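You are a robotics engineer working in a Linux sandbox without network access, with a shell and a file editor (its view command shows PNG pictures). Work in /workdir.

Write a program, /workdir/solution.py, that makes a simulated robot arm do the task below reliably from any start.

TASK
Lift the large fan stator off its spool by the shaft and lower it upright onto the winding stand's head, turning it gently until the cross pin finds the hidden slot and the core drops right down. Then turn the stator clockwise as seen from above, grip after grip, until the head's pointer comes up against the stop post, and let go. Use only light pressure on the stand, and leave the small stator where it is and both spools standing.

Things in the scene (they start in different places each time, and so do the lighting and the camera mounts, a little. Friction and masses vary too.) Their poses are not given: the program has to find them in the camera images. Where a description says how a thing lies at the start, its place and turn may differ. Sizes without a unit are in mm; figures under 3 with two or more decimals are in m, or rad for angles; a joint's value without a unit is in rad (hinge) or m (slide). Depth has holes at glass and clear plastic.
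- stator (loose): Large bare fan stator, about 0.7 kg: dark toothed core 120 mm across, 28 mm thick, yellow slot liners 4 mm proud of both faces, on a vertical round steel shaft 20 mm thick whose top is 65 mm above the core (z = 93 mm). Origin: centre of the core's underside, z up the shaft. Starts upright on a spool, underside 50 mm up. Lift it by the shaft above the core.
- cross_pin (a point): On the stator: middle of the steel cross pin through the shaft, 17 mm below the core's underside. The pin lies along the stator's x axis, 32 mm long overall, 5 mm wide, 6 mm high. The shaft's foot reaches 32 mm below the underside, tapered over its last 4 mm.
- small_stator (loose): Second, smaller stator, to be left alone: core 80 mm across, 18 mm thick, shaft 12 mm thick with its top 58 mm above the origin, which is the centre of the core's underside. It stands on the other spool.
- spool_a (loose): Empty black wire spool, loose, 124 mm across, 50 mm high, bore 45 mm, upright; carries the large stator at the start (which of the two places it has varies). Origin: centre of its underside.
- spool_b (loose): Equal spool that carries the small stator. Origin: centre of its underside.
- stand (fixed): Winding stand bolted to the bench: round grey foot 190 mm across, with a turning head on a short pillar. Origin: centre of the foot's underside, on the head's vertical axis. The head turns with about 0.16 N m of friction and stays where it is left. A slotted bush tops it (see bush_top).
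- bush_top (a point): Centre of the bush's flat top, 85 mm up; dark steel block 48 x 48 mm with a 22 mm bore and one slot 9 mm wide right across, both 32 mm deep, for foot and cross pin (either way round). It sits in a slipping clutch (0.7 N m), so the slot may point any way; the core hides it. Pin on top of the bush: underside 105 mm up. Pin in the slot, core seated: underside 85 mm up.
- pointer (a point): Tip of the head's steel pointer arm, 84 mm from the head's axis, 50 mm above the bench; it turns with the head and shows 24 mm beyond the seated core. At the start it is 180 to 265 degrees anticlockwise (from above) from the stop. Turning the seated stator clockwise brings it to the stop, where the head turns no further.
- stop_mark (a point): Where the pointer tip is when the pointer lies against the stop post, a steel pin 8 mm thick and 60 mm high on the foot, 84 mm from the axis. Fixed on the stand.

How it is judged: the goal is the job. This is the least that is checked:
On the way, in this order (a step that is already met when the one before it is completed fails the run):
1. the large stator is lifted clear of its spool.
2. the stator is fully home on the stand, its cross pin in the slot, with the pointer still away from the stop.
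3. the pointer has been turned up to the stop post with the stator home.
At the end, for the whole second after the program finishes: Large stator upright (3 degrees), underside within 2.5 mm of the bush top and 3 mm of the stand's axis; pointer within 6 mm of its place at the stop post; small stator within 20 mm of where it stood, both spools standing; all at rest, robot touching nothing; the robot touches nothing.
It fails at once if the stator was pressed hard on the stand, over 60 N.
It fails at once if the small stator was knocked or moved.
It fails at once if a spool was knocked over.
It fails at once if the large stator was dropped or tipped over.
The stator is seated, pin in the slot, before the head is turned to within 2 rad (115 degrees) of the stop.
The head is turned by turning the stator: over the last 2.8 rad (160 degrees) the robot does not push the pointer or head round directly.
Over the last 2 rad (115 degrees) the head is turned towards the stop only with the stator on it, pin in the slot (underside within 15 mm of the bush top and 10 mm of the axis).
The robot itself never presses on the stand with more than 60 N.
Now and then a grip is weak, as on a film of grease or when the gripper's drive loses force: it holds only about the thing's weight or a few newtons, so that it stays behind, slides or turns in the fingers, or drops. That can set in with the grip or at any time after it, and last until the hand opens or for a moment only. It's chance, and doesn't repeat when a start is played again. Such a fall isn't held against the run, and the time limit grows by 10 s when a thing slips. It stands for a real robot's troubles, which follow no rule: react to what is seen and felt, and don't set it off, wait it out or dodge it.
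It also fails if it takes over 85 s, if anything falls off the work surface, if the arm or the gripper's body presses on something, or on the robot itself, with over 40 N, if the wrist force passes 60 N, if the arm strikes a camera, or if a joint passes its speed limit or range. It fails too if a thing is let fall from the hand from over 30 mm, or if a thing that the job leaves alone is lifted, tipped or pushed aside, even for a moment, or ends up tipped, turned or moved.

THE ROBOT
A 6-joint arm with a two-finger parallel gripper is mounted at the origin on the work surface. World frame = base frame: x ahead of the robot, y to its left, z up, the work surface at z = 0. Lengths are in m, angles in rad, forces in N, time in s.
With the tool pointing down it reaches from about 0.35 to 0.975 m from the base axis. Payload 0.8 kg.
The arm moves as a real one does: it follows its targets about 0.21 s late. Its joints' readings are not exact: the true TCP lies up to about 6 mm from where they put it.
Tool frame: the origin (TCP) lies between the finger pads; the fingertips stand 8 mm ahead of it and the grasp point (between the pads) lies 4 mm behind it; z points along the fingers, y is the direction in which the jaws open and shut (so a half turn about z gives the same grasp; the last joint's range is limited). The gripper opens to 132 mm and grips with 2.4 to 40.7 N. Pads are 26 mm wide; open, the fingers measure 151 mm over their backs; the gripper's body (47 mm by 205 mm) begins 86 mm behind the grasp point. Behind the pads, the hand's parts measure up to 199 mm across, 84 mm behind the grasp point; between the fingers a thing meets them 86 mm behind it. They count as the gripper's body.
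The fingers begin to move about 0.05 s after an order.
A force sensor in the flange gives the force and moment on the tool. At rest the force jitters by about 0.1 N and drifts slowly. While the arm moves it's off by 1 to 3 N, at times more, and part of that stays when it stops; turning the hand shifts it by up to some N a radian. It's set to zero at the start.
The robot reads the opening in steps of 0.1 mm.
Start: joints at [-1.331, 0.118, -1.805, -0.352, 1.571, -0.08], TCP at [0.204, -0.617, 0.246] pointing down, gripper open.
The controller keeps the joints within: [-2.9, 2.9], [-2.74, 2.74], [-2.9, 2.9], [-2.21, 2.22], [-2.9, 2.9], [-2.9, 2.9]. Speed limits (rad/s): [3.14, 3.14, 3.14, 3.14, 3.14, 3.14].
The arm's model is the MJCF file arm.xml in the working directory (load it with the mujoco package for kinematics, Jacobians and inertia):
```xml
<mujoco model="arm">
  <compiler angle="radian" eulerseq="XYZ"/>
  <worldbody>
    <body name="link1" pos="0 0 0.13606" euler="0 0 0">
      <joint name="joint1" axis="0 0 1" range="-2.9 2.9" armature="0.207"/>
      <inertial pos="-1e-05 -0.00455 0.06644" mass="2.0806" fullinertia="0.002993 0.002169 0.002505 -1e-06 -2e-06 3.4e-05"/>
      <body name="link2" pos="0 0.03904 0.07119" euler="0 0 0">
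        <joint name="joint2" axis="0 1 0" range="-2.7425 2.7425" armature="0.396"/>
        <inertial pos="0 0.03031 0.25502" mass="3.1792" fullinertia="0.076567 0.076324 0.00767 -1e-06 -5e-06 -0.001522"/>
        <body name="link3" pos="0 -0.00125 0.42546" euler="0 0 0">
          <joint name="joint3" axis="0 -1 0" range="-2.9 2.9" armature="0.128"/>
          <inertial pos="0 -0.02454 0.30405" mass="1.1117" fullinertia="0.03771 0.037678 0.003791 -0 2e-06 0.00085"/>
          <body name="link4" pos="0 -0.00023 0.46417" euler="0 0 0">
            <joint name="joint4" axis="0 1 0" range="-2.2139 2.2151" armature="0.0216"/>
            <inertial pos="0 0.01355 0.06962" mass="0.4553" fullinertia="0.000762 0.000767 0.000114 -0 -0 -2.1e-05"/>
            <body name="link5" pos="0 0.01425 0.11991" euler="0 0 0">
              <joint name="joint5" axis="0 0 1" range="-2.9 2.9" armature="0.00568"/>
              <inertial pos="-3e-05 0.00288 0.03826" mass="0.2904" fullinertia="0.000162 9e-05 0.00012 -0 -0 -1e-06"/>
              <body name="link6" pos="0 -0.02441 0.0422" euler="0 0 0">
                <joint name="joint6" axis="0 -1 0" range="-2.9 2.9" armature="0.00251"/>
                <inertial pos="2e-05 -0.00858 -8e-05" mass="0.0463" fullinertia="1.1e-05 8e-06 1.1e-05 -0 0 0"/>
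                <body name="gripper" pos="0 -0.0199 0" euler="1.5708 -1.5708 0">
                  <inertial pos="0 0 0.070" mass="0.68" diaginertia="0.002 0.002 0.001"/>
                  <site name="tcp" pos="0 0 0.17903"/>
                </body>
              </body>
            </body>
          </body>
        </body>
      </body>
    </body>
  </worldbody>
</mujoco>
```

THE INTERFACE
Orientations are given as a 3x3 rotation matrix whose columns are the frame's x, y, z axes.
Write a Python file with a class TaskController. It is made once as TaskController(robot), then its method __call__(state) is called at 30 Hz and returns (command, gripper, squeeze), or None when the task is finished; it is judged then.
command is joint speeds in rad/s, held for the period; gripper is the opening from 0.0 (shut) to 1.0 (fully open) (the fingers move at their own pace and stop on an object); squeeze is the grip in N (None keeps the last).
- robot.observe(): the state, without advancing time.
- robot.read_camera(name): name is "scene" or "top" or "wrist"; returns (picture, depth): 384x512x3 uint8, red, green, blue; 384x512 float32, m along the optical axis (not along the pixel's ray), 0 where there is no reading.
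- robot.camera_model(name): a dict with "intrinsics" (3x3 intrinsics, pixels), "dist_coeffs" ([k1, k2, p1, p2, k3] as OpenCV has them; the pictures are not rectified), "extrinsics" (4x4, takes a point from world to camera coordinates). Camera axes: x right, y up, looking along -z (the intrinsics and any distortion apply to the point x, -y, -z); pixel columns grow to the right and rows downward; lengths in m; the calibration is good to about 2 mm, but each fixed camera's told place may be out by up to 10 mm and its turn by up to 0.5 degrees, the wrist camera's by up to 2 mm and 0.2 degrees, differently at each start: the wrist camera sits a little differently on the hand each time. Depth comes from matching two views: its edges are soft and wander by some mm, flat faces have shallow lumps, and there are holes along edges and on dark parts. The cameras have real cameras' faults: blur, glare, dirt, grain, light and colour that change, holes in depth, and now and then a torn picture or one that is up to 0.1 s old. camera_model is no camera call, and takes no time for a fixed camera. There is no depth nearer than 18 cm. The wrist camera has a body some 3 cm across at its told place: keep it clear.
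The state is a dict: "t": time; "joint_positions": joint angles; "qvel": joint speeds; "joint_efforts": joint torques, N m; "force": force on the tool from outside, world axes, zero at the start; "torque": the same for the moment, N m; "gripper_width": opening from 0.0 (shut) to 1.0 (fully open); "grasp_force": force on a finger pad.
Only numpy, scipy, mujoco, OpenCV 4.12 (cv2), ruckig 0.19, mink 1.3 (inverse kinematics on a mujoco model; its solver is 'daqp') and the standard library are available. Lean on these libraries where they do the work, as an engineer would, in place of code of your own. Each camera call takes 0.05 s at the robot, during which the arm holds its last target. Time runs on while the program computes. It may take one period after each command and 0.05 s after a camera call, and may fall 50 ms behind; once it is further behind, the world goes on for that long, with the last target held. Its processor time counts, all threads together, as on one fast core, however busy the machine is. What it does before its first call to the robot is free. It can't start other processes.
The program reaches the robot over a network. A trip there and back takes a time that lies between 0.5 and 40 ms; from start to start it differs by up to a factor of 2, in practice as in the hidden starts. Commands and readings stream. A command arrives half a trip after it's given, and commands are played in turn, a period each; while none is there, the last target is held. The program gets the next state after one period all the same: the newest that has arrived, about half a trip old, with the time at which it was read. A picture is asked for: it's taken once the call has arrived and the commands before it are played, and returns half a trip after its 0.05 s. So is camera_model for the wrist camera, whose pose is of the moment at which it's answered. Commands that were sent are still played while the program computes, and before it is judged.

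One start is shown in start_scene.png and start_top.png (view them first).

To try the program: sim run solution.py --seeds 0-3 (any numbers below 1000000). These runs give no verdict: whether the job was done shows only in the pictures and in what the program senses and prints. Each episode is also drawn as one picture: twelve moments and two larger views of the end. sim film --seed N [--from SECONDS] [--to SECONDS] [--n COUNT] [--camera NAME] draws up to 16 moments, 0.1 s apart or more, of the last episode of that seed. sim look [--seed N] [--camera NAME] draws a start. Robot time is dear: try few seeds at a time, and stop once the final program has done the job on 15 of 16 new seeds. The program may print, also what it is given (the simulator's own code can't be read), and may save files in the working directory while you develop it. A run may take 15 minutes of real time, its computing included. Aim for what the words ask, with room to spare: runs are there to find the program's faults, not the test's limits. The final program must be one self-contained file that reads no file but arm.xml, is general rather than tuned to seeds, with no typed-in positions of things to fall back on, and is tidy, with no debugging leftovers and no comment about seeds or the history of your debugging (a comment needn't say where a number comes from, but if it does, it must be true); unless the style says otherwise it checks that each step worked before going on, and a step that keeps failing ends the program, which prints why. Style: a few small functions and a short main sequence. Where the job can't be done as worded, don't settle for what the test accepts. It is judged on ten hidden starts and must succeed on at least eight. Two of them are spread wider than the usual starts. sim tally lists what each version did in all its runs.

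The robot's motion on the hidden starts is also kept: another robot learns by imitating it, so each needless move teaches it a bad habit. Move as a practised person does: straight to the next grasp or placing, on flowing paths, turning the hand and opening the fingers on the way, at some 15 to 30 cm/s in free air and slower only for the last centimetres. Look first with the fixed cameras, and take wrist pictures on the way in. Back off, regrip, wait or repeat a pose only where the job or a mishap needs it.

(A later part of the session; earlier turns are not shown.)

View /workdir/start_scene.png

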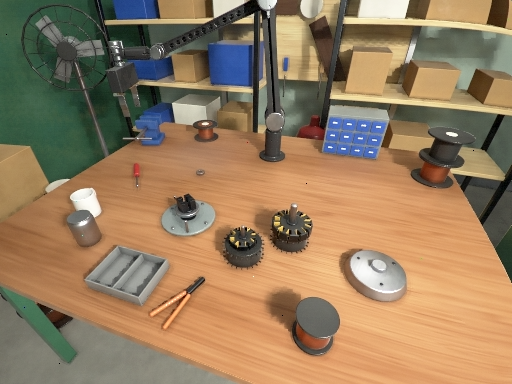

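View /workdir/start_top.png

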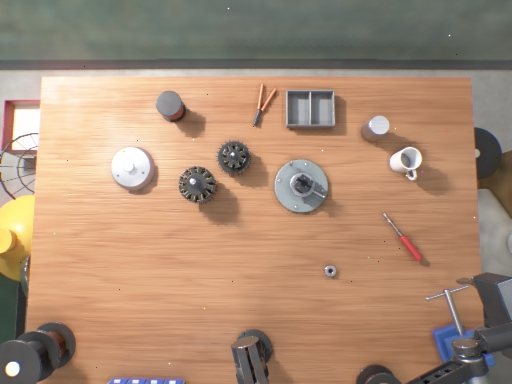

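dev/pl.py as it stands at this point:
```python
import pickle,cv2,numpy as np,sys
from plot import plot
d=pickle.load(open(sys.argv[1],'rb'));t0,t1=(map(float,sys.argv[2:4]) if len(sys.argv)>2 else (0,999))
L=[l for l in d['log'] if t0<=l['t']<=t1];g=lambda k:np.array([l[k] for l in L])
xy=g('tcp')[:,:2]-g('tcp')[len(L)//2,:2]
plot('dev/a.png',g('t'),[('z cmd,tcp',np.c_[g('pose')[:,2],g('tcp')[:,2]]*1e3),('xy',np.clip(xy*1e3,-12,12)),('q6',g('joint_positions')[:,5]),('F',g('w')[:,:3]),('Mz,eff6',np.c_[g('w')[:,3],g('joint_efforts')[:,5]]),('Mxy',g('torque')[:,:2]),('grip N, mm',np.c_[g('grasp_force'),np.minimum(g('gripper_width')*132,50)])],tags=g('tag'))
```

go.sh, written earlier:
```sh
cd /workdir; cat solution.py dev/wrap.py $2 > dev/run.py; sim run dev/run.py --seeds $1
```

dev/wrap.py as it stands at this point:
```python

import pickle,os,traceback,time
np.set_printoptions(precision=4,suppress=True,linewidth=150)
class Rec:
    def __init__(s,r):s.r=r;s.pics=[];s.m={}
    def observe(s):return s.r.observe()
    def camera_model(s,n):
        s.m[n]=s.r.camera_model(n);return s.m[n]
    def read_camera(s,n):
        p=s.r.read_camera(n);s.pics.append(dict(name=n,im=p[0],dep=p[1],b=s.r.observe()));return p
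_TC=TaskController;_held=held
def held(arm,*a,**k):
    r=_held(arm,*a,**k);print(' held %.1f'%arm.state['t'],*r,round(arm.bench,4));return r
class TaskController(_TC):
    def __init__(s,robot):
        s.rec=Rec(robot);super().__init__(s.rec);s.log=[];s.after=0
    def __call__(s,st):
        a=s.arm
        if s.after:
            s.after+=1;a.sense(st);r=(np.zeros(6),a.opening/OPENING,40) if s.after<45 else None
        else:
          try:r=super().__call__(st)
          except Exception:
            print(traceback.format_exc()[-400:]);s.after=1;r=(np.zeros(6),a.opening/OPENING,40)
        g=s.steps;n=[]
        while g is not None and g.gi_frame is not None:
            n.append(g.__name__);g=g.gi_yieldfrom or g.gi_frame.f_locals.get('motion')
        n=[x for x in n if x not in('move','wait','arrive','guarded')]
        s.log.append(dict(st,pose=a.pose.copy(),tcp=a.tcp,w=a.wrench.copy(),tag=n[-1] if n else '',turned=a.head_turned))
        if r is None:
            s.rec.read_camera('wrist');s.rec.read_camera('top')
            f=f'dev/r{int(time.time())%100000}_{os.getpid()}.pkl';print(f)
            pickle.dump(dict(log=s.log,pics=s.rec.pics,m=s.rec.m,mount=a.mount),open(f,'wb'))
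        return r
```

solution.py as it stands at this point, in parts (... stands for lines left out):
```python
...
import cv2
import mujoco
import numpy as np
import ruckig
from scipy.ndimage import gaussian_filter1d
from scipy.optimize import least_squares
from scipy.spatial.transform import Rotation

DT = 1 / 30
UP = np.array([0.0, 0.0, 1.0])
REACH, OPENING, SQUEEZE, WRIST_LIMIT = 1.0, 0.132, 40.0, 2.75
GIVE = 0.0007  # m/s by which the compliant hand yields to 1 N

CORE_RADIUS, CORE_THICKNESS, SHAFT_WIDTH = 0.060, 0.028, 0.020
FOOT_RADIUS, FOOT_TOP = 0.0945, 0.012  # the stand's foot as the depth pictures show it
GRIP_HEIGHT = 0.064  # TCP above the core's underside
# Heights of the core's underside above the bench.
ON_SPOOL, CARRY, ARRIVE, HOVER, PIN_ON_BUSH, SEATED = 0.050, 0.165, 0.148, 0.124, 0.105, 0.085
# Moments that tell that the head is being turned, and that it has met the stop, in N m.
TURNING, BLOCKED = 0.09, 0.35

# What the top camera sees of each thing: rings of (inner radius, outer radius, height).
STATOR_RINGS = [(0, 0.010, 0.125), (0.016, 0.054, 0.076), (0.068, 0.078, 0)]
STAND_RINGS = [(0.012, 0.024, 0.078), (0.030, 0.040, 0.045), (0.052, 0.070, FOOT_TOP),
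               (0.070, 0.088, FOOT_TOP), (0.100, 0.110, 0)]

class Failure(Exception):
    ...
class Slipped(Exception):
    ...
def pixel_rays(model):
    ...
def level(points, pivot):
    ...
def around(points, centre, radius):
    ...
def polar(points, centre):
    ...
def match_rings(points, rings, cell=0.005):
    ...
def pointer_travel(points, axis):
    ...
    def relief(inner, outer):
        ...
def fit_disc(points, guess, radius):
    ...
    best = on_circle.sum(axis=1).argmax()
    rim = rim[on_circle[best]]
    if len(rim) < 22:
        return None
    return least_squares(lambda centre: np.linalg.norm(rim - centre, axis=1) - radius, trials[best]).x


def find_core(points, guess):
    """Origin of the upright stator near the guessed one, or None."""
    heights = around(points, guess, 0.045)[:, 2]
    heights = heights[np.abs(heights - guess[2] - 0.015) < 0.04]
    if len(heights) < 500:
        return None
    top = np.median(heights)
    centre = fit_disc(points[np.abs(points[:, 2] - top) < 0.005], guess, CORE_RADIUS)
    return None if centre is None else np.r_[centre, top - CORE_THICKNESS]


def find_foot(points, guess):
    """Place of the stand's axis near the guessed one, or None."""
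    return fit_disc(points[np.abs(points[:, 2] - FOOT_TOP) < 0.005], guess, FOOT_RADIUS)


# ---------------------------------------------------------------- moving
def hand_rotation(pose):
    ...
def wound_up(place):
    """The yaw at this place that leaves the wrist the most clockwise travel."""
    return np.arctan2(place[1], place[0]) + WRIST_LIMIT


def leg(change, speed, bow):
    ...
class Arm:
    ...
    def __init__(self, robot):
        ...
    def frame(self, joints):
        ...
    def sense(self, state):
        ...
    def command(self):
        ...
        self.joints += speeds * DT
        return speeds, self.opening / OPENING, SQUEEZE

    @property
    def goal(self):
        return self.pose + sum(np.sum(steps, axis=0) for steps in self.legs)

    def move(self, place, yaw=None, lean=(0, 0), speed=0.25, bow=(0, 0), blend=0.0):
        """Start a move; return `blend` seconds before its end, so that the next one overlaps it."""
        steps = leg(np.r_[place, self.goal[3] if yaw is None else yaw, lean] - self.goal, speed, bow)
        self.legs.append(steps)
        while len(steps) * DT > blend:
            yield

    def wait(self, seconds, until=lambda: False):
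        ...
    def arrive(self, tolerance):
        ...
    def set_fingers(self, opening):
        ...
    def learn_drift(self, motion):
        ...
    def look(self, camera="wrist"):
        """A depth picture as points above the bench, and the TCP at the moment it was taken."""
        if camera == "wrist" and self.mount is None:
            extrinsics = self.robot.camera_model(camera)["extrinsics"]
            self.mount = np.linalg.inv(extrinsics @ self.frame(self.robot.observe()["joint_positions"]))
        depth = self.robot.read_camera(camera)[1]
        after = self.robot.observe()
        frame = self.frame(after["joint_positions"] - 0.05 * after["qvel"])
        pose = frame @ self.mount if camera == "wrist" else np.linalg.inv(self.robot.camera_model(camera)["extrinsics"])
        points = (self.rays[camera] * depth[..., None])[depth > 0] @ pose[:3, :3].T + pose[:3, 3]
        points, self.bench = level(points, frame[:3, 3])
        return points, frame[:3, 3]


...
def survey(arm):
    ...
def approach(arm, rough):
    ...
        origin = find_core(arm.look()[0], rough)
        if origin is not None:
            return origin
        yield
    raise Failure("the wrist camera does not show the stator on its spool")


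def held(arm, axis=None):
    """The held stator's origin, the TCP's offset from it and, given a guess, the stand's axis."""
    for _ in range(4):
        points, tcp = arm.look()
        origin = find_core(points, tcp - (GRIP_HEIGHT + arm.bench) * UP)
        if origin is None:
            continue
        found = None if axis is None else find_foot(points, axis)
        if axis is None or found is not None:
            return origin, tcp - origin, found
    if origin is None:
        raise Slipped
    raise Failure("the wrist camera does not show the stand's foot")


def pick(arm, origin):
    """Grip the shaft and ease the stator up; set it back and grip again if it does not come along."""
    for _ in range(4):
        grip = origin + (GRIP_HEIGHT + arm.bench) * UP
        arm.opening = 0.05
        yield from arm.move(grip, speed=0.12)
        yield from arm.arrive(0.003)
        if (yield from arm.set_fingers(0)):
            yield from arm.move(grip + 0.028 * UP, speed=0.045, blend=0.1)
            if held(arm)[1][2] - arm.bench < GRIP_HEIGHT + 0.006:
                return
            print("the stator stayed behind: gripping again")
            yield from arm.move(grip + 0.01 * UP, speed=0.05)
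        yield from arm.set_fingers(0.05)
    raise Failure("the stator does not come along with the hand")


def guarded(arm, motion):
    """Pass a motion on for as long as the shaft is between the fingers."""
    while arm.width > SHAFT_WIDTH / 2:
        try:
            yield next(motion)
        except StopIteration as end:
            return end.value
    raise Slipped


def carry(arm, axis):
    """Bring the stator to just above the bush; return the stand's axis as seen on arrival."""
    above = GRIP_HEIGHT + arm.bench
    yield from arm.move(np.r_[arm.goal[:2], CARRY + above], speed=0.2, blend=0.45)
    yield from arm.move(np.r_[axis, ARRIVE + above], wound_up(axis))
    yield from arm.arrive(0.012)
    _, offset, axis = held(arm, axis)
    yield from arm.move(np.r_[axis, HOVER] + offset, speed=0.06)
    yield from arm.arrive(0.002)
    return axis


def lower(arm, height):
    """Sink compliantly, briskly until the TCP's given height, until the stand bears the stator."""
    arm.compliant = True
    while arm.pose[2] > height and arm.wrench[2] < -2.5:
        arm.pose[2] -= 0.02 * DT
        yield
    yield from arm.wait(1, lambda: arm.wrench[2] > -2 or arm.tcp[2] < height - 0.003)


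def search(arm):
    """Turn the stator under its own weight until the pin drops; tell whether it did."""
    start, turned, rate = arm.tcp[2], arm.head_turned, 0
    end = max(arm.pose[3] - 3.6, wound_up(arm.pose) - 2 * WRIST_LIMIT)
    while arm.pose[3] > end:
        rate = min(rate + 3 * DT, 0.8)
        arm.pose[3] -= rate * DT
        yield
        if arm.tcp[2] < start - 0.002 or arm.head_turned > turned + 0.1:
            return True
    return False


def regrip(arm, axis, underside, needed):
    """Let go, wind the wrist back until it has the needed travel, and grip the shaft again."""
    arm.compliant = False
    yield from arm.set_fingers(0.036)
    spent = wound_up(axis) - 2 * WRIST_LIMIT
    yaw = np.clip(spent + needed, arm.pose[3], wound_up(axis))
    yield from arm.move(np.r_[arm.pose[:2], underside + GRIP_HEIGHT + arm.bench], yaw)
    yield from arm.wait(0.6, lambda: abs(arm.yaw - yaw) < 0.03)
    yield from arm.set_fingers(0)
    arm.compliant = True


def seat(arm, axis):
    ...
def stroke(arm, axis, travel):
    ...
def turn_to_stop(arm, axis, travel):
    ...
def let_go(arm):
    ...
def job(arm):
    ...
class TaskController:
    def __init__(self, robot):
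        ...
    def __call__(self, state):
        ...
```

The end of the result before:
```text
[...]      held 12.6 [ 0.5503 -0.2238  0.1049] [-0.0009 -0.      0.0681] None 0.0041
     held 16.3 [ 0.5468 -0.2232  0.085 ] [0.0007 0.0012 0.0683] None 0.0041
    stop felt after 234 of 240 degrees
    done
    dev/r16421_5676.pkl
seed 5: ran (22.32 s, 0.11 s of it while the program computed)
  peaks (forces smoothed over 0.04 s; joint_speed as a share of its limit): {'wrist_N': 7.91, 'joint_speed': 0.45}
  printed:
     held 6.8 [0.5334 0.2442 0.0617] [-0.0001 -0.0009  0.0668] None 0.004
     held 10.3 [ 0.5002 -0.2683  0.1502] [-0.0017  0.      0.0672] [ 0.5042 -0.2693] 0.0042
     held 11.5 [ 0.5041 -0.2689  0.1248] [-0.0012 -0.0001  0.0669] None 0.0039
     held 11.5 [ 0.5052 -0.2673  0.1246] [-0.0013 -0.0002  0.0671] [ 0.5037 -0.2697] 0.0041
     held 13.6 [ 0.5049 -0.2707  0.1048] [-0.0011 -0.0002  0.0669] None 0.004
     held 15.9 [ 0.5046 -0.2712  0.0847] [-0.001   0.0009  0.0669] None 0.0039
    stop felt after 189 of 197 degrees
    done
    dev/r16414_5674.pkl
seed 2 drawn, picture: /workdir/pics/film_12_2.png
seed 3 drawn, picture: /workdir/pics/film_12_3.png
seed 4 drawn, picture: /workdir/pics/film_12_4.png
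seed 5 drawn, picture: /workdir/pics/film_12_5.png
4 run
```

```bash
cd /workdir; python dev/pl.py dev/r16410_5673.pkl 4 40; cp dev/a.png dev/b.png; python dev/pl.py dev/r16423_5672.pkl 4 40
```

View /workdir/dev/b.png

View /workdir/dev/a.png

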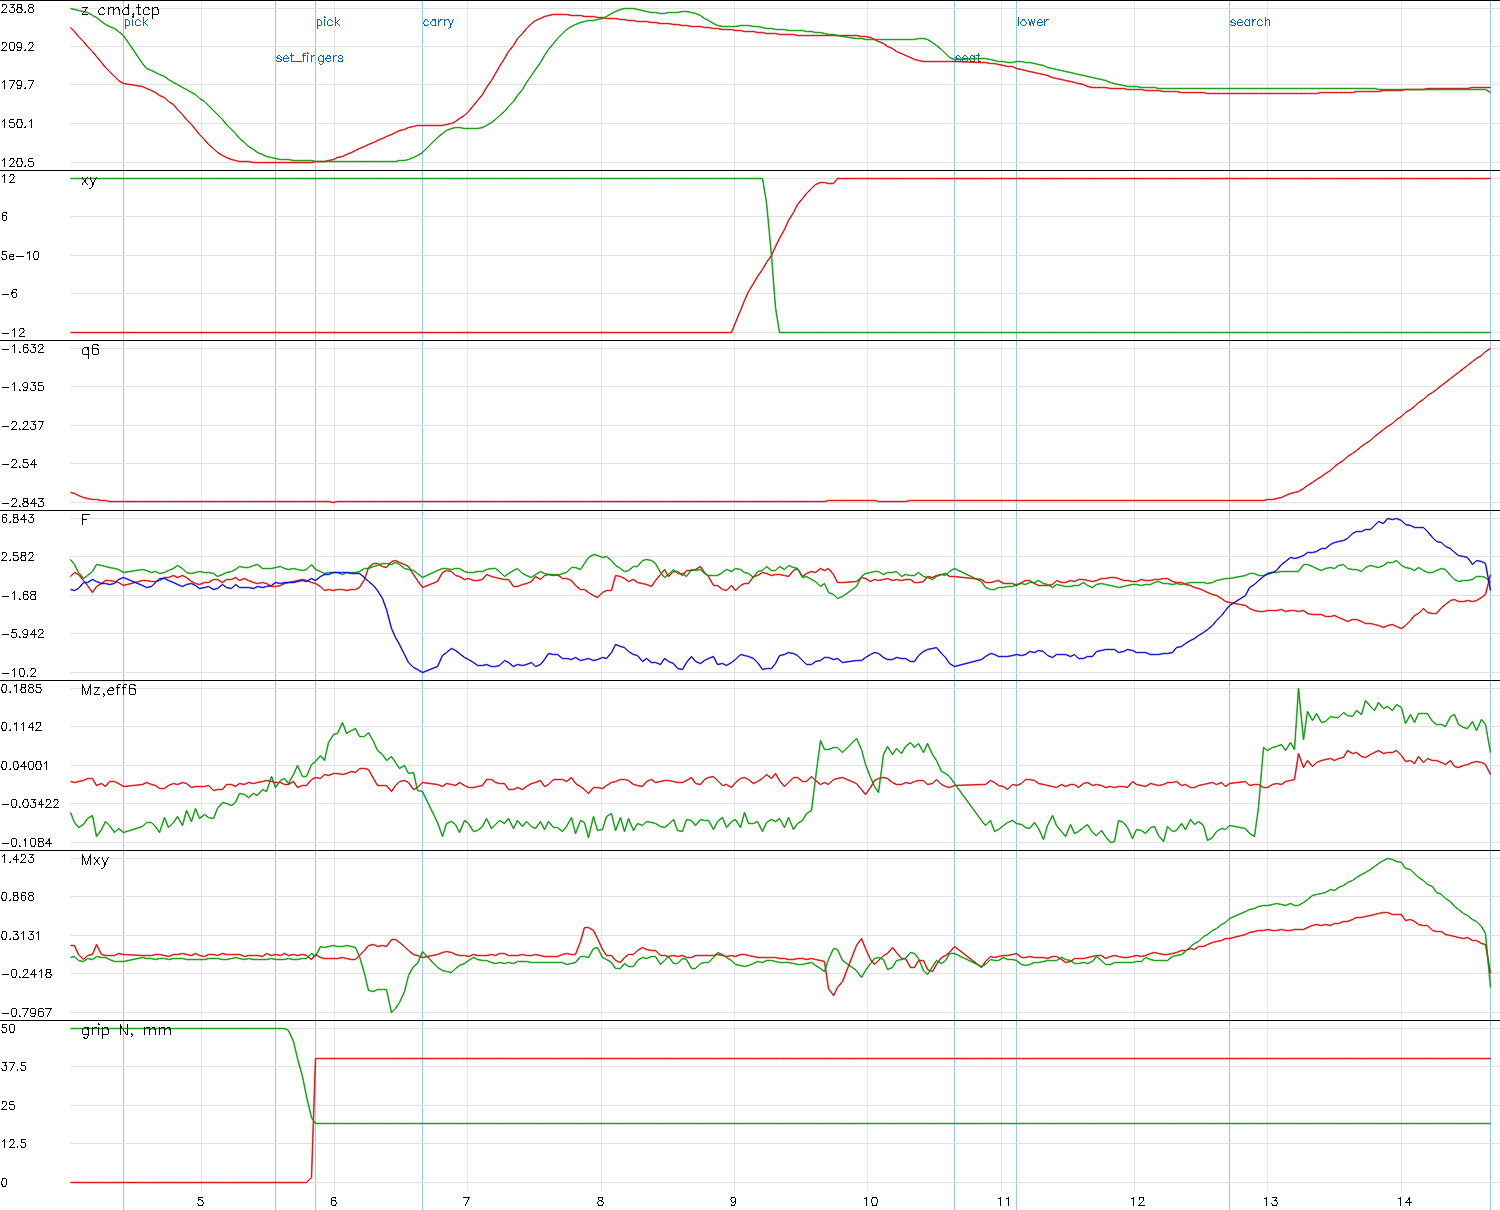

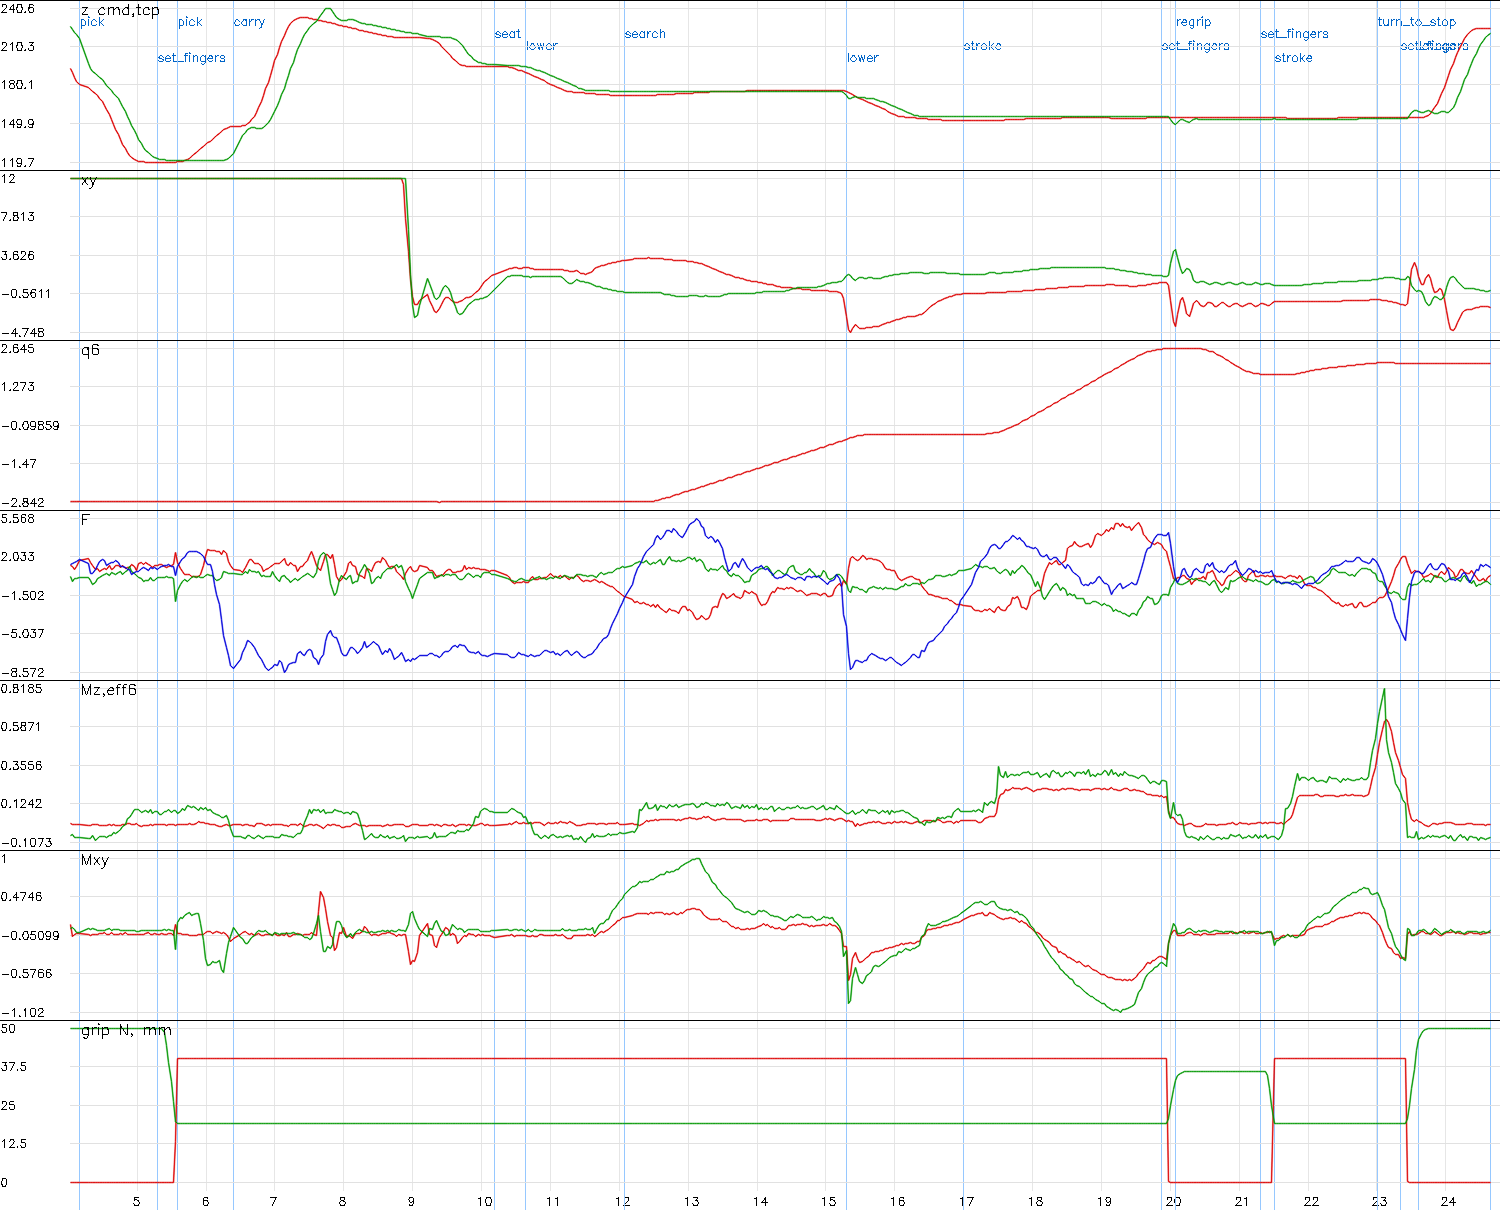

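```bash
cd /workdir; python - <<'E'
s=open('solution.py').read()
def sub(a,b,new):
    global s
    i=s.index(a);j=s.index(b,i);s=s[:i]+new+s[j:]
def rep(a,b):
    global s
    assert s.count(a)==1,a;s=s.replace(a,b)
rep('REACH, OPENING, SQUEEZE, WRIST_LIMIT = 1.0, 0.132, 40.0, 2.75','REACH, SHOULDER_OFFSET, WRIST_LIMIT = 1.0, 0.052, 2.8\nOPENING, SQUEEZE = 0.132, 40.0')
rep('0.09, 0.35','0.09, 0.38')
sub('def find_core','def find_foot','''def lean_of(shaft):
    """The shortest rotation that takes the vertical to the shaft's direction."""
    return Rotation.align_vectors([shaft], [UP])[0]


def find_core(points, guess, shaft=UP):
    """Origin of the stator near the guessed one, its shaft's direction being known; or None."""
    axes = lean_of(shaft).as_matrix()
    points, guess = around(points, guess, 0.13) @ axes, guess @ axes
    heights = around(points, guess, 0.045)[:, 2]
    heights = heights[np.abs(heights - guess[2] - 0.015) < 0.04]
    if len(heights) < 500:
        return None
    top = np.median(heights)
    centre = fit_disc(points[np.abs(points[:, 2] - top) < 0.005], guess, CORE_RADIUS)
    return None if centre is None else axes @ np.r_[centre, top - CORE_THICKNESS]


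def find_fallen(points):
    """Origin and shaft direction of a stator that may lean: a core-sized face with a shaft on it; or None."""
    things = points[(points[:, 2] > 0.016) & (points[:, 2] < 0.22)]
    things = things[np.unique((things // 0.004) @ [1e6, 1e3, 1], return_index=True)[1]]
    best_area, best = 350, None
    for centre in things[::max(1, len(things) // 120)]:
        face = things[np.linalg.norm(things - centre, axis=1) < 0.015]
        for _ in range(6):
            if len(face) < 10:
                break
            centre, normal = face.mean(axis=0), np.linalg.eigh(np.cov(face.T))[1][:, 0]
            normal *= np.sign(normal[2])
            along, distance = (things - centre) @ normal, np.linalg.norm(things - centre, axis=1)
            face = things[(np.abs(along) < 0.003) & (distance < CORE_RADIUS + 0.006)]
        else:
            off_axis = np.sqrt(np.abs(distance ** 2 - along ** 2))
            shaft = (off_axis < 0.025) & (np.abs(along - 0.06) < 0.01)
            collar = (off_axis > 0.028) & (off_axis < 0.045) & (along > 0.01) & (along < 0.03)
            if len(face) > best_area and shaft.sum() > 12 and collar.sum() < 60 and normal[2] > 0.6:
                best_area, best = len(face), (centre - CORE_THICKNESS * normal, normal)
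    origin = None if best is None else find_core(points, *best)
    return None if origin is None else (origin, best[1])


''')
rep('return np.arctan2(place[1], place[0]) + WRIST_LIMIT','return np.arctan2(place[1], place[0]) - np.arcsin(SHOULDER_OFFSET / np.hypot(*place[:2])) + WRIST_LIMIT')
rep('and the TCP at the moment it was taken','and the hand\'s frame at the moment it was taken')
rep('return points, frame[:3, 3]','return points, frame')
rep('def move(self, place, yaw=None, lean=(0, 0), speed','def move(self, place, yaw=None, shaft=UP, speed')
rep('''        steps = leg(np.r_[place, self.goal[3] if yaw is None else yaw, lean] - self.goal, speed, bow)''','''        goal = np.r_[place, self.goal[3] if yaw is None else yaw, lean_of(shaft).as_rotvec()[:2]]
        steps = leg(goal - self.goal, speed, bow)''')
sub('def held','def lower','''def held(arm, axis=None):
    """The held stator's origin, the TCP's offset from it and, given a guess, the stand's axis."""
    for _ in range(4):
        points, hand = arm.look()
        tcp, shaft = hand[:3, 3], -hand[:3, 2]
        origin = find_core(points, tcp - GRIP_HEIGHT * shaft - arm.bench * UP, shaft)
        found = None if axis is None else find_foot(points, axis)
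        if origin is not None and (axis is None or found is not None):
            return origin, tcp - origin, found
    if origin is None:
        raise Slipped
    raise Failure("the wrist camera does not show the stand's foot")


def guarded(arm, steps):
    """Pass the steps on for as long as the shaft is between the fingers."""
    while arm.width > SHAFT_WIDTH / 2:
        try:
            yield next(steps)
        except StopIteration as end:
            return end.value
    raise Slipped


def pick(arm, origin, shaft):
    """Grip the shaft and lift; if it slides in the fingers, set the stator back and grip again."""
    for _ in range(3):
        grip = origin + GRIP_HEIGHT * shaft + arm.bench * UP
        arm.opening = 0.05
        yield from arm.move(grip, shaft=shaft, speed=0.12)
        yield from arm.arrive(0.003)
        if (yield from arm.set_fingers(0)):
            top = np.r_[grip[:2], max(CARRY, origin[2] + 0.04) + GRIP_HEIGHT + arm.bench]
            yield from arm.move(grip + 0.022 * UP, shaft=shaft, speed=0.04, blend=0.3)
            yield from guarded(arm, arm.move(top, speed=0.2, blend=0.35))
            slid = np.linalg.norm(held(arm)[1] - arm.bench * UP) - GRIP_HEIGHT
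            if slid < 0.009 and arm.state["grasp_force"] > 0.5 * SQUEEZE:
                return
            print("the grip is weak: setting the stator back")
            yield from guarded(arm, arm.move(grip + max(slid, 0) * shaft, shaft=shaft, speed=0.12))
            yield from arm.arrive(0.003)
        yield from arm.set_fingers(0.05)
    raise Failure("the fingers do not get a firm grip on the shaft")


def find_again(arm):
    """Look where the stator has come to rest and line the hand up with its shaft."""
    arm.legs, arm.compliant, arm.opening = [], False, OPENING
    yield from arm.move(np.r_[arm.tcp[:2], max(arm.pose[2], 0.27)])
    last = None
    for _ in range(10):
        yield from arm.wait(0.3)
        found = find_fallen(arm.look()[0])
        if found and last and np.linalg.norm(found[0] - last[0]) < 0.003:
            break
        last = found
    else:
        raise Failure("the fallen stator is out of sight, or its shaft does not point upwards")
    origin, shaft = found
    yaw = wound_up(origin)
    if shaft[2] < 0.98:  # keep the hand's long side level
        yaw -= 0.3 + (yaw - 0.3 - np.arctan2(shaft[1], shaft[0])) % np.pi
    yield from arm.move(origin + 0.135 * shaft + arm.bench * UP, yaw, shaft)
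    yield from arm.arrive(0.004)
    closer = find_core(arm.look()[0], origin, shaft)
    return origin if closer is None else closer, shaft


def carry(arm, axis):
    yield from arm.move(np.r_[axis, ARRIVE + GRIP_HEIGHT + arm.bench], wound_up(axis))
    yield from arm.arrive(0.012)


''')
sub('def lower','def search','''def lower(arm, height):
    """Sink compliantly to the TCP height at which the stand should take the stator's weight."""
    arm.compliant, early = True, 0
    while arm.pose[2] > height - 0.001 and early < 4:
        early += arm.wrench[2] > 0
        arm.pose[2] -= 0.02 * DT
        yield
    yield from arm.wait(1, lambda: arm.wrench[2] > -4 or arm.tcp[2] < height - 0.003)


def insert(arm, axis):
    """Line the shaft's foot up with the bore, seeing core and stand in one picture, and lower it in."""
    for _ in range(4):
        _, offset, axis = held(arm, axis)
        yield from arm.move(np.r_[axis, HOVER] + offset, speed=0.06)
        yield from arm.arrive(0.002)
        _, offset, axis = held(arm, axis)
        arm.drift[0] += arm.wrench * [1, 1, 0, 1]
        yield from arm.move(np.r_[axis, HOVER - 0.004] + offset, speed=0.03, blend=0.1)
        yield from lower(arm, PIN_ON_BUSH + offset[2])
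        origin, offset, _ = held(arm)
        if origin[2] < PIN_ON_BUSH + 0.003:
            return origin, offset
        print("the foot missed the bore: lining up again")
        arm.compliant = False
    raise Failure("the shaft's foot does not enter the bore")


''')
rep('max(arm.pose[3] - 3.6, wound_up(arm.pose) - 2 * WRIST_LIMIT)','max(arm.pose[3] - 3.6, arm.spent)')
rep('''    def move(self''','''    @property
    def spent(self):
        """The yaw at which the wrist has no clockwise travel left."""
        return wound_up(self.pose) - 2 * WRIST_LIMIT

    def move(self''')
sub('def regrip','class TaskController','''def regrip(arm, underside, needed):
    """Let go, wind the wrist back until it has the needed travel, and grip the shaft again."""
    arm.compliant = False
    yield from arm.set_fingers(0.036)
    yaw = np.clip(arm.spent + needed, arm.pose[3], wound_up(arm.pose))
    yield from arm.move(np.r_[arm.pose[:2], underside + GRIP_HEIGHT + arm.bench], yaw)
    yield from arm.wait(0.6, lambda: abs(arm.yaw - yaw) < 0.03)
    yield from arm.set_fingers(0)
    arm.compliant = True


def seat(arm, origin, offset):
    """Find the slot and follow the stator down, until the camera shows it home."""
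    for attempt in range(5):
        if origin[2] < SEATED + 0.0015:
            return
        on_bush = origin[2] > PIN_ON_BUSH - 0.0025
        if on_bush and attempt:
            print("no slot found: gripping again")
            yield from regrip(arm, origin[2], 3.6)
            offset = held(arm)[1]
        if not on_bush or (yield from search(arm)):
            yield from lower(arm, SEATED + offset[2])
        origin, offset, _ = held(arm)
    raise Failure("the stator does not go home on the stand")


def stroke(arm, travel):
    """Turn clockwise until the head is blocked (True), the wrist is spent or the shaft slips."""
    spent, rate, last_bite = arm.spent, 0, arm.yaw
    overrun = max(travel, arm.head_turned + 0.8) + 0.4
    while arm.wrench[3] < BLOCKED:
        if arm.wrench[3] > TURNING:
            last_bite = arm.yaw
        if last_bite - arm.yaw > 0.45 or arm.head_turned > overrun:
            print("the shaft turns in the fingers: gripping again")
            return False
        if arm.yaw < spent + 0.04:
            return False
        ahead = min(travel - arm.head_turned - (arm.yaw - arm.pose[3]) - 0.2, arm.pose[3] - spent)
        rate = min(rate + 3 * DT, 1.4, 0.25 + np.sqrt(4 * max(ahead, 0)))
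        arm.pose[3] = max(arm.pose[3] - rate * DT, spent)
        yield
    arm.pose[3] = arm.yaw + 0.03  # take the twist off before the fingers open
    yield from arm.wait(0.4, lambda: arm.wrench[3] < BLOCKED)
    return True


def turn_to_stop(arm, travel):
    """Turn grip after grip; tell whether the stop was felt about where the top camera showed it."""
    blocks = 0
    for _ in range(7):
        blocked = yield from stroke(arm, travel)
        blocks, left = blocks + 1 if blocked else 0, travel - arm.head_turned
        if blocked and (left < 0.4 or blocks == 2):
            print(f"head blocked after {np.degrees(arm.head_turned):.0f} of {np.degrees(travel):.0f} degrees")
            return left < 0.4
        yield from regrip(arm, SEATED, max(left, 0.8) + 0.5)
    return False


def let_go(arm):
    arm.compliant = False
    yield from arm.set_fingers(0.05)
    yield from arm.move(arm.pose[:3] + 0.07 * UP, speed=0.2)
    yield from arm.arrive(0.005)


def place(arm, axis):
    yield from carry(arm, axis)
    origin, offset = yield from insert(arm, axis)
    yield from seat(arm, origin, offset)


def job(arm):
    rough, axis, travel = survey(arm)
    origin, shaft = (yield from approach(arm, rough)), UP
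    axis += (origin - rough)[:2]  # the top camera's error is much the same at both places
    for _ in range(4):
        try:
            yield from pick(arm, origin, shaft)
            yield from guarded(arm, place(arm, axis))
            break
        except Slipped:
            print("the stator slipped out of the hand: looking for it")
            origin, shaft = yield from find_again(arm)
    else:
        raise Failure("the stator keeps slipping out of the hand")
    at_stop = yield from turn_to_stop(arm, travel)
    yield from let_go(arm)
    if not at_stop:
        raise Failure("the stop was not felt where it was seen")


''')
open('solution.py','w').write(s)
E
sed -i "s/f_locals.get('motion')/f_locals.get('motion') or g.gi_frame.f_locals.get('steps') if g.__name__ in ('guarded','learn_drift') else g.gi_yieldfrom/" dev/wrap.py
cat > dev/drop.py <<'E'

_TC2=TaskController
class TaskController(_TC2):
    n=0;weak=False
    def __call__(s,st):
        r=super().__call__(st)
        if s.log[-1]['tag']=='carry':
            s.n+=1
            if s.n==DROP_AT:s.weak=True;print('weak at',st['t'],s.arm.tcp)
        if s.arm.opening>0:s.weak=False
        return r if r is None or not s.weak else (r[0],r[1],2.4)
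DROP_AT=38
E
sh dev/go.sh 6-7 dev/drop.py
```

```text
seed 6: ran (35.85 s, 0.59 s of it while the program computed)
  peaks (forces smoothed over 0.04 s; joint_speed as a share of its limit): {'wrist_N': 11.3, 'joint_speed': 0.81}
  printed:
     held 7.1 [0.5591 0.1668 0.1147] [ 0.0003 -0.0009  0.0696] None 0.0051
    weak at 8.45 [0.5537 0.0002 0.2312]
    the stator slipped out of the hand: looking for it
     held 15.9 [ 0.5977 -0.0686  0.1245] [ 0.0118 -0.0005  0.0697] None 0.0061
     held 17.7 [ 0.5323 -0.2312  0.1515] [ 0.001  -0.0007  0.0694] [ 0.5344 -0.2255] 0.0048
     held 18.7 [ 0.5362 -0.2242  0.1229] [-0.0001 -0.0018  0.0722] [ 0.5349 -0.2253] 0.0051
     held 20.2 [ 0.5362 -0.2262  0.1054] [ 0.0002 -0.0016  0.072 ] None 0.0051
     held 25.2 [ 0.5305 -0.2236  0.0852] [-0.      0.0012  0.0723] None 0.005
    head blocked after 264 of 265 degrees
    done
    dev/r16644_11172.pkl
seed 7: ran (33.71 s, 0.57 s of it while the program computed)
  peaks (forces smoothed over 0.04 s; joint_speed as a share of its limit): {'wrist_N': 10.35, 'joint_speed': 0.62}
  printed:
     held 6.9 [0.54   0.0846 0.1141] [-0.0007  0.0002  0.0704] None 0.0074
    weak at 8.2 [ 0.5408 -0.08    0.2291]
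    the stator slipped out of the hand: looking for it
     held 15.3 [ 0.5099 -0.063   0.1128] [-0.0066  0.0107  0.0697] None 0.0067
     held 16.7 [ 0.5334 -0.2187  0.1485] [0.0008 0.0011 0.0706] [ 0.5385 -0.2091] 0.0062
     held 17.6 [ 0.5398 -0.2056  0.1254] [ 0.0002 -0.0004  0.0704] [ 0.5395 -0.2078] 0.0059
     held 19.2 [ 0.5403 -0.209   0.1047] [ 0.0003 -0.0008  0.07  ] None 0.0059
     held 23.6 [ 0.5356 -0.2061  0.0846] [-0.0001  0.0001  0.0704] None 0.0058
    head blocked after 211 of 202 degrees
    done
    dev/r16641_11171.pkl
seed 6 drawn, picture: /workdir/pics/film_14_6.png
seed 7 drawn, picture: /workdir/pics/film_14_7.png
2 run
```

```bash
cd /workdir; sim film --seed 6 --from 8.2 --to 16.5 --n 16 --camera wrist; sim film --seed 7 --from 8 --to 16 --n 16 --camera scene;  python dev/pl.py dev/r16644_11172.pkl 4 40
```

View /workdir/dev/a.png

View /workdir/pics/film_14_6.png

```text
picture: /workdir/pics/part_1_6.png
picture: /workdir/pics/part_2_7.png
```

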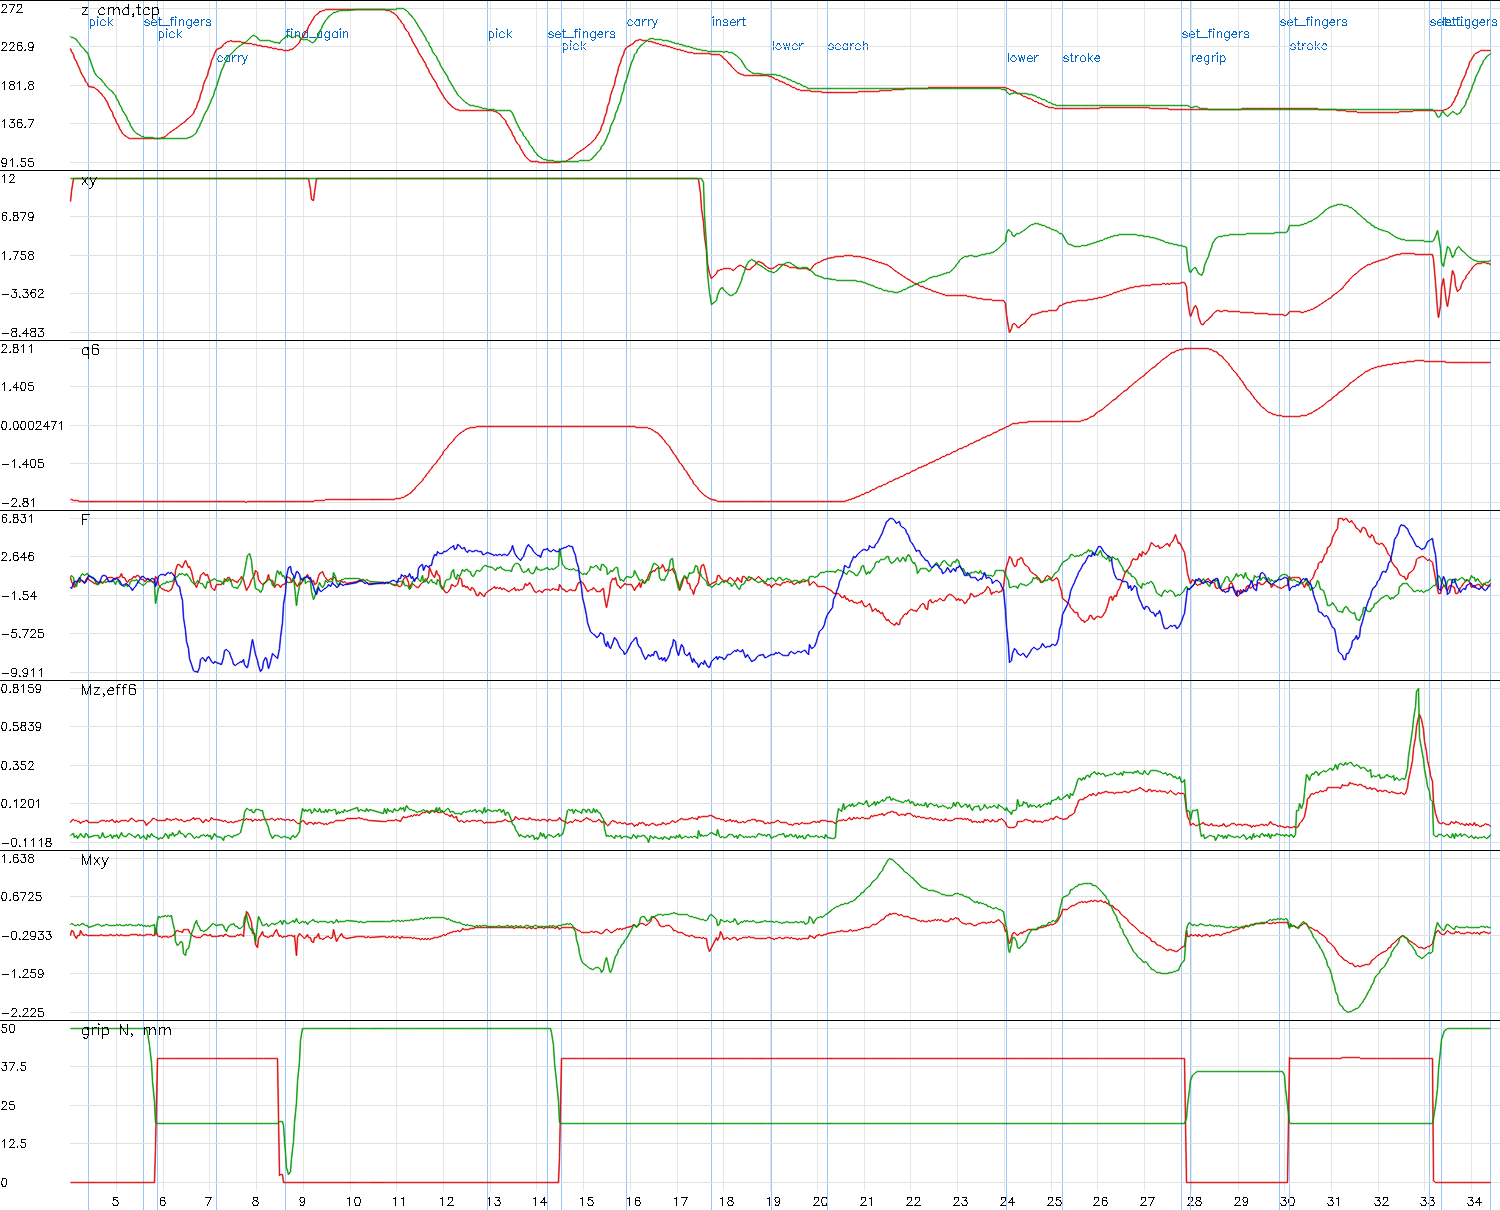

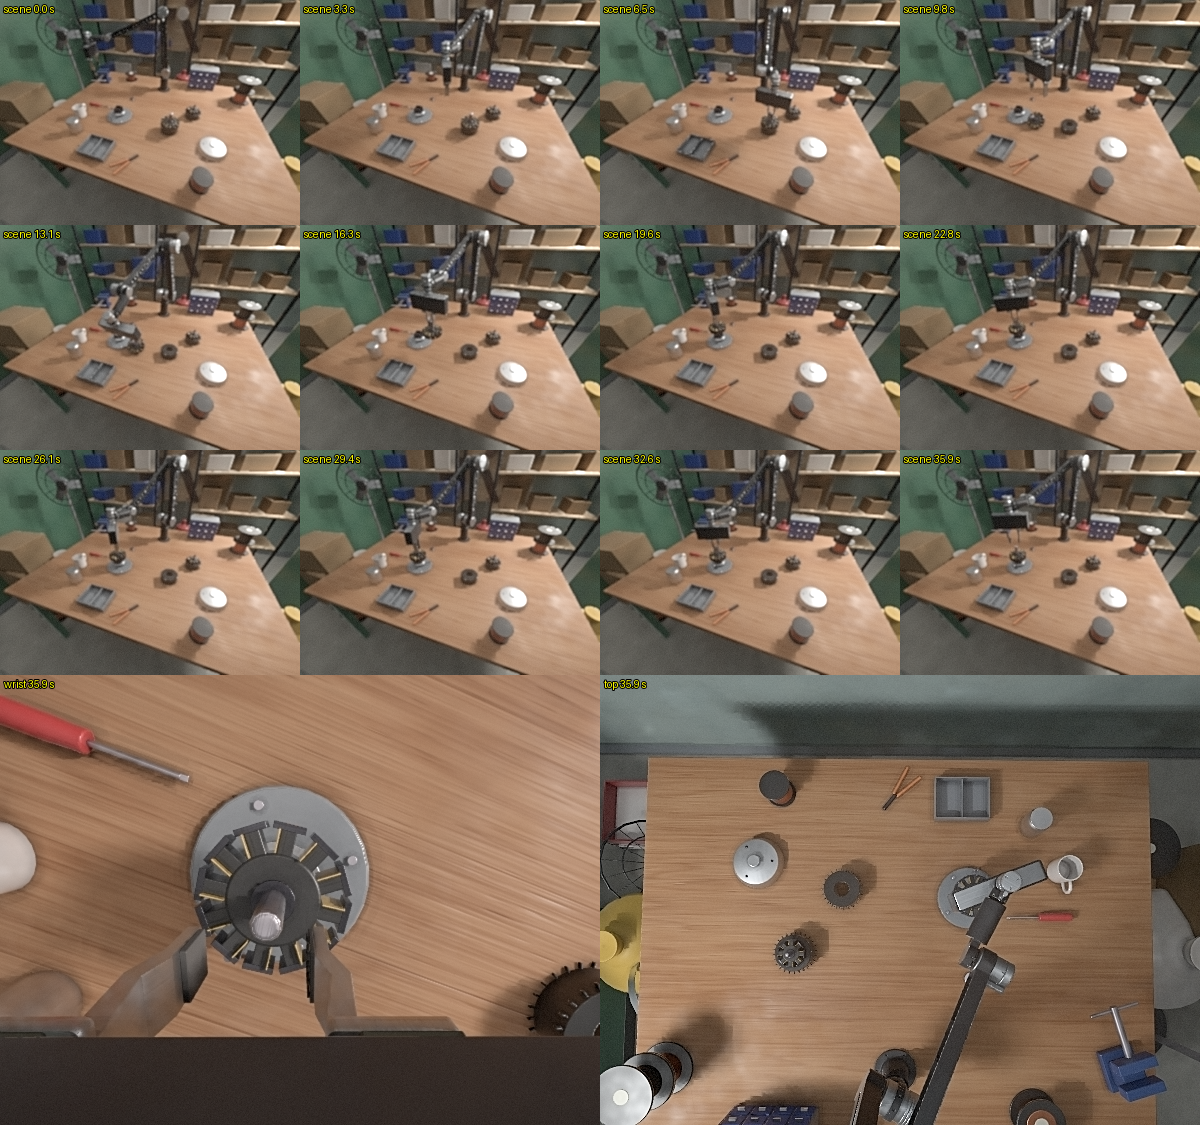

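```bash
cd /workdir; python - <<'E'
s=open('solution.py').read()
s=s.replace('''    arm.compliant = False
    yield from arm.set_fingers(0.036)
    yaw = np.clip(arm.spent + needed, arm.pose[3], wound_up(arm.pose))
    yield from arm.move(np.r_[arm.pose[:2], underside + GRIP_HEIGHT + arm.bench], yaw)
''','''    arm.compliant, grip = False, np.r_[arm.tcp[:2], underside + GRIP_HEIGHT + arm.bench]
    yield from arm.set_fingers(0.036)
    yaw = np.clip(arm.spent + needed, arm.pose[3], wound_up(grip))
    yield from arm.move(grip, yaw)
''')
open('solution.py','w').write(s)
E
cat > dev/fault.py <<'E'

_TC2=TaskController;_ff=find_foot;_job=job
FOOT_ERR=np.zeros(2)
def find_foot(p,g):
    r=_ff(p,g);return None if r is None else r+FOOT_ERR
def job(arm):
    yield from _job(arm)
    yield from arm.move(arm.pose[:3],wound_up(arm.pose)-2.8);yield from arm.wait(.5)
    P,_=arm.look();c=find_core(P,np.r_[arm.tcp[:2],SEATED]);f=_ff(P,c);r,b=polar(P,f);b=(b+180)%360-180
    print('CHECK core-axis',c[:2]-f,c[2],'pointer',np.median(b[(r>.066)&(r<.076)&(abs(P[:,2]-.051)<.005)]),'post',np.median(b[(r>.078)&(r<.09)&(abs(P[:,2]-.063)<.006)]))
class TaskController(_TC2):
    weak=None;cnt={}
    def __call__(s,st):
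        if s.weak and st['grasp_force']>1:st=dict(st,grasp_force=40.)
        r=super().__call__(st)
        t=s.log[-1]['tag'];s.cnt[t]=s.cnt.get(t,0)+1
        if s.arm.opening>0:s.weak=None
        for tag,n,f in FAULTS:
            if t==tag and s.cnt[t]==n:s.weak=f;print('weak',tag,f,st['t'],s.arm.tcp)
        return r if r is None or not s.weak else (r[0],r[1],s.weak)
E
f(){ (cat solution.py dev/wrap.py dev/fault.py; echo "$3") > dev/run$1.py; sim run dev/run$1.py --seeds $2; }
f A 8 "FAULTS=[('set_fingers',3,2.4),('search',5,2.4),('stroke',40,3)]"
f B 9 "FAULTS=[('carry',2,2.4)];FOOT_ERR=np.array([.003,.002])"
f C 10 "FAULTS=[('insert',2,2.4)]"
```

```text
seed 8: ran (35.36 s, 0.54 s of it while the program computed)
  peaks (forces smoothed over 0.04 s; joint_speed as a share of its limit): {'wrist_N': 12.87, 'joint_speed': 0.75}
  printed:
    weak set_fingers 2.4 5.125 [0.6244 0.0148 0.1202]
    the stator slipped out of the hand: looking for it
     held 12.5 [0.6169 0.0155 0.1144] [0.0003 0.     0.0696] None 0.0045
     held 14.0 [ 0.4681 -0.1051  0.1497] [-0.0003  0.0001  0.0691] [ 0.4668 -0.1032] 0.0039
     held 15.1 [ 0.4675 -0.1028  0.1255] [-0.0004 -0.0003  0.0691] [ 0.4678 -0.1032] 0.0041
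     held 16.6 [ 0.4691 -0.1039  0.1051] [-0.0002 -0.0001  0.069 ] None 0.0042
    weak search 2.4 16.775 [ 0.4692 -0.1041  0.1739]
     held 20.0 [ 0.4649 -0.1026  0.0848] [0.0022 0.0004 0.0858] None 0.0046
    the shaft turns in the fingers: gripping again
    weak stroke 3 23.65 [ 0.4656 -0.1022  0.1544]
    the shaft turns in the fingers: gripping again
    head blocked after 252 of 252 degrees
    CHECK core-axis [ 0.0009 -0.0007] 0.08501111785334427 pointer 0.0 post -3.0
    done
    dev/r16772_15353.pkl
seed 8 drawn, picture: /workdir/pics/film_15_8.png
1 run
seed 9: ran (34.23 s, 0.69 s of it while the program computed)
  peaks (forces smoothed over 0.04 s; joint_speed as a share of its limit): {'wrist_N': 10.01, 'joint_speed': 0.73}
  printed:
     held 6.8 [0.5755 0.0853 0.1165] [-0.0007 -0.0012  0.0714] None 0.0064
    weak carry 2.4 6.9583 [0.5751 0.084  0.2011]
    the stator slipped out of the hand: looking for it
     held 13.3 [0.5825 0.0835 0.1167] [-0.0004 -0.0014  0.0717] None 0.0064
     held 15.6 [ 0.5179 -0.2824  0.1479] [-0.0016 -0.0016  0.0719] [ 0.5205 -0.2881] 0.0065
     held 16.8 [ 0.5192 -0.2897  0.1247] [-0.0009 -0.001   0.0716] [ 0.5198 -0.2889] 0.0063
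     held 18.4 [ 0.5189 -0.2916  0.1045] [-0.0005 -0.0007  0.0713] None 0.0062
     held 22.1 [ 0.5119 -0.2914  0.089 ] [-0.0002  0.0015  0.0714] None 0.006
     held 22.1 [ 0.5118 -0.2914  0.0872] [-0.0001  0.0015  0.0713] None 0.0059
     held 22.1 [ 0.5116 -0.2913  0.0856] [-0.0001  0.0014  0.0713] None 0.0059
    head blocked after 242 of 248 degrees
    CHECK core-axis [ 0.0001 -0.    ] 0.08445603977371496 pointer -137.0 post 16.0
    done
    dev/r16845_16771.pkl
seed 9 drawn, picture: /workdir/pics/film_16_9.png
1 run
seed 10: ran (30.02 s, 0.36 s of it while the program computed)
  peaks (forces smoothed over 0.04 s; joint_speed as a share of its limit): {'wrist_N': 9.84, 'joint_speed': 0.74}
  printed:
     held 6.8 [0.6552 0.0572 0.1153] [-0.0016  0.0009  0.0726] None 0.0066
     held 8.7 [ 0.5145 -0.1548  0.1495] [-0.0014  0.0012  0.0708] [ 0.5161 -0.1569] 0.0046
    weak insert 2.4 8.7667 [ 0.5117 -0.1544  0.2197]
    the stator slipped out of the hand: looking for it
     held 14.3 [ 0.5045 -0.1562  0.1222] [0.0012 0.0009 0.0691] None 0.0035
     held 15.0 [ 0.5137 -0.1616  0.1535] [-0.0014  0.0017  0.0696] [ 0.5154 -0.1578] 0.0041
     held 16.0 [ 0.515  -0.1582  0.1248] [-0.001   0.0015  0.0703] [ 0.5162 -0.1577] 0.0048
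     held 17.5 [ 0.5169 -0.1575  0.1045] [-0.0009  0.0012  0.07  ] None 0.0047
     held 20.2 [ 0.5127 -0.1569  0.0849] [0.0009 0.0012 0.0701] None 0.0047
    head blocked after 226 of 222 degrees
    CHECK core-axis [-0.0002  0.001 ] 0.08472666954681476 pointer 0.0 post -4.0
    done
    dev/r16902_18301.pkl
seed 10 drawn, picture: /workdir/pics/film_17_10.png
1 run
```

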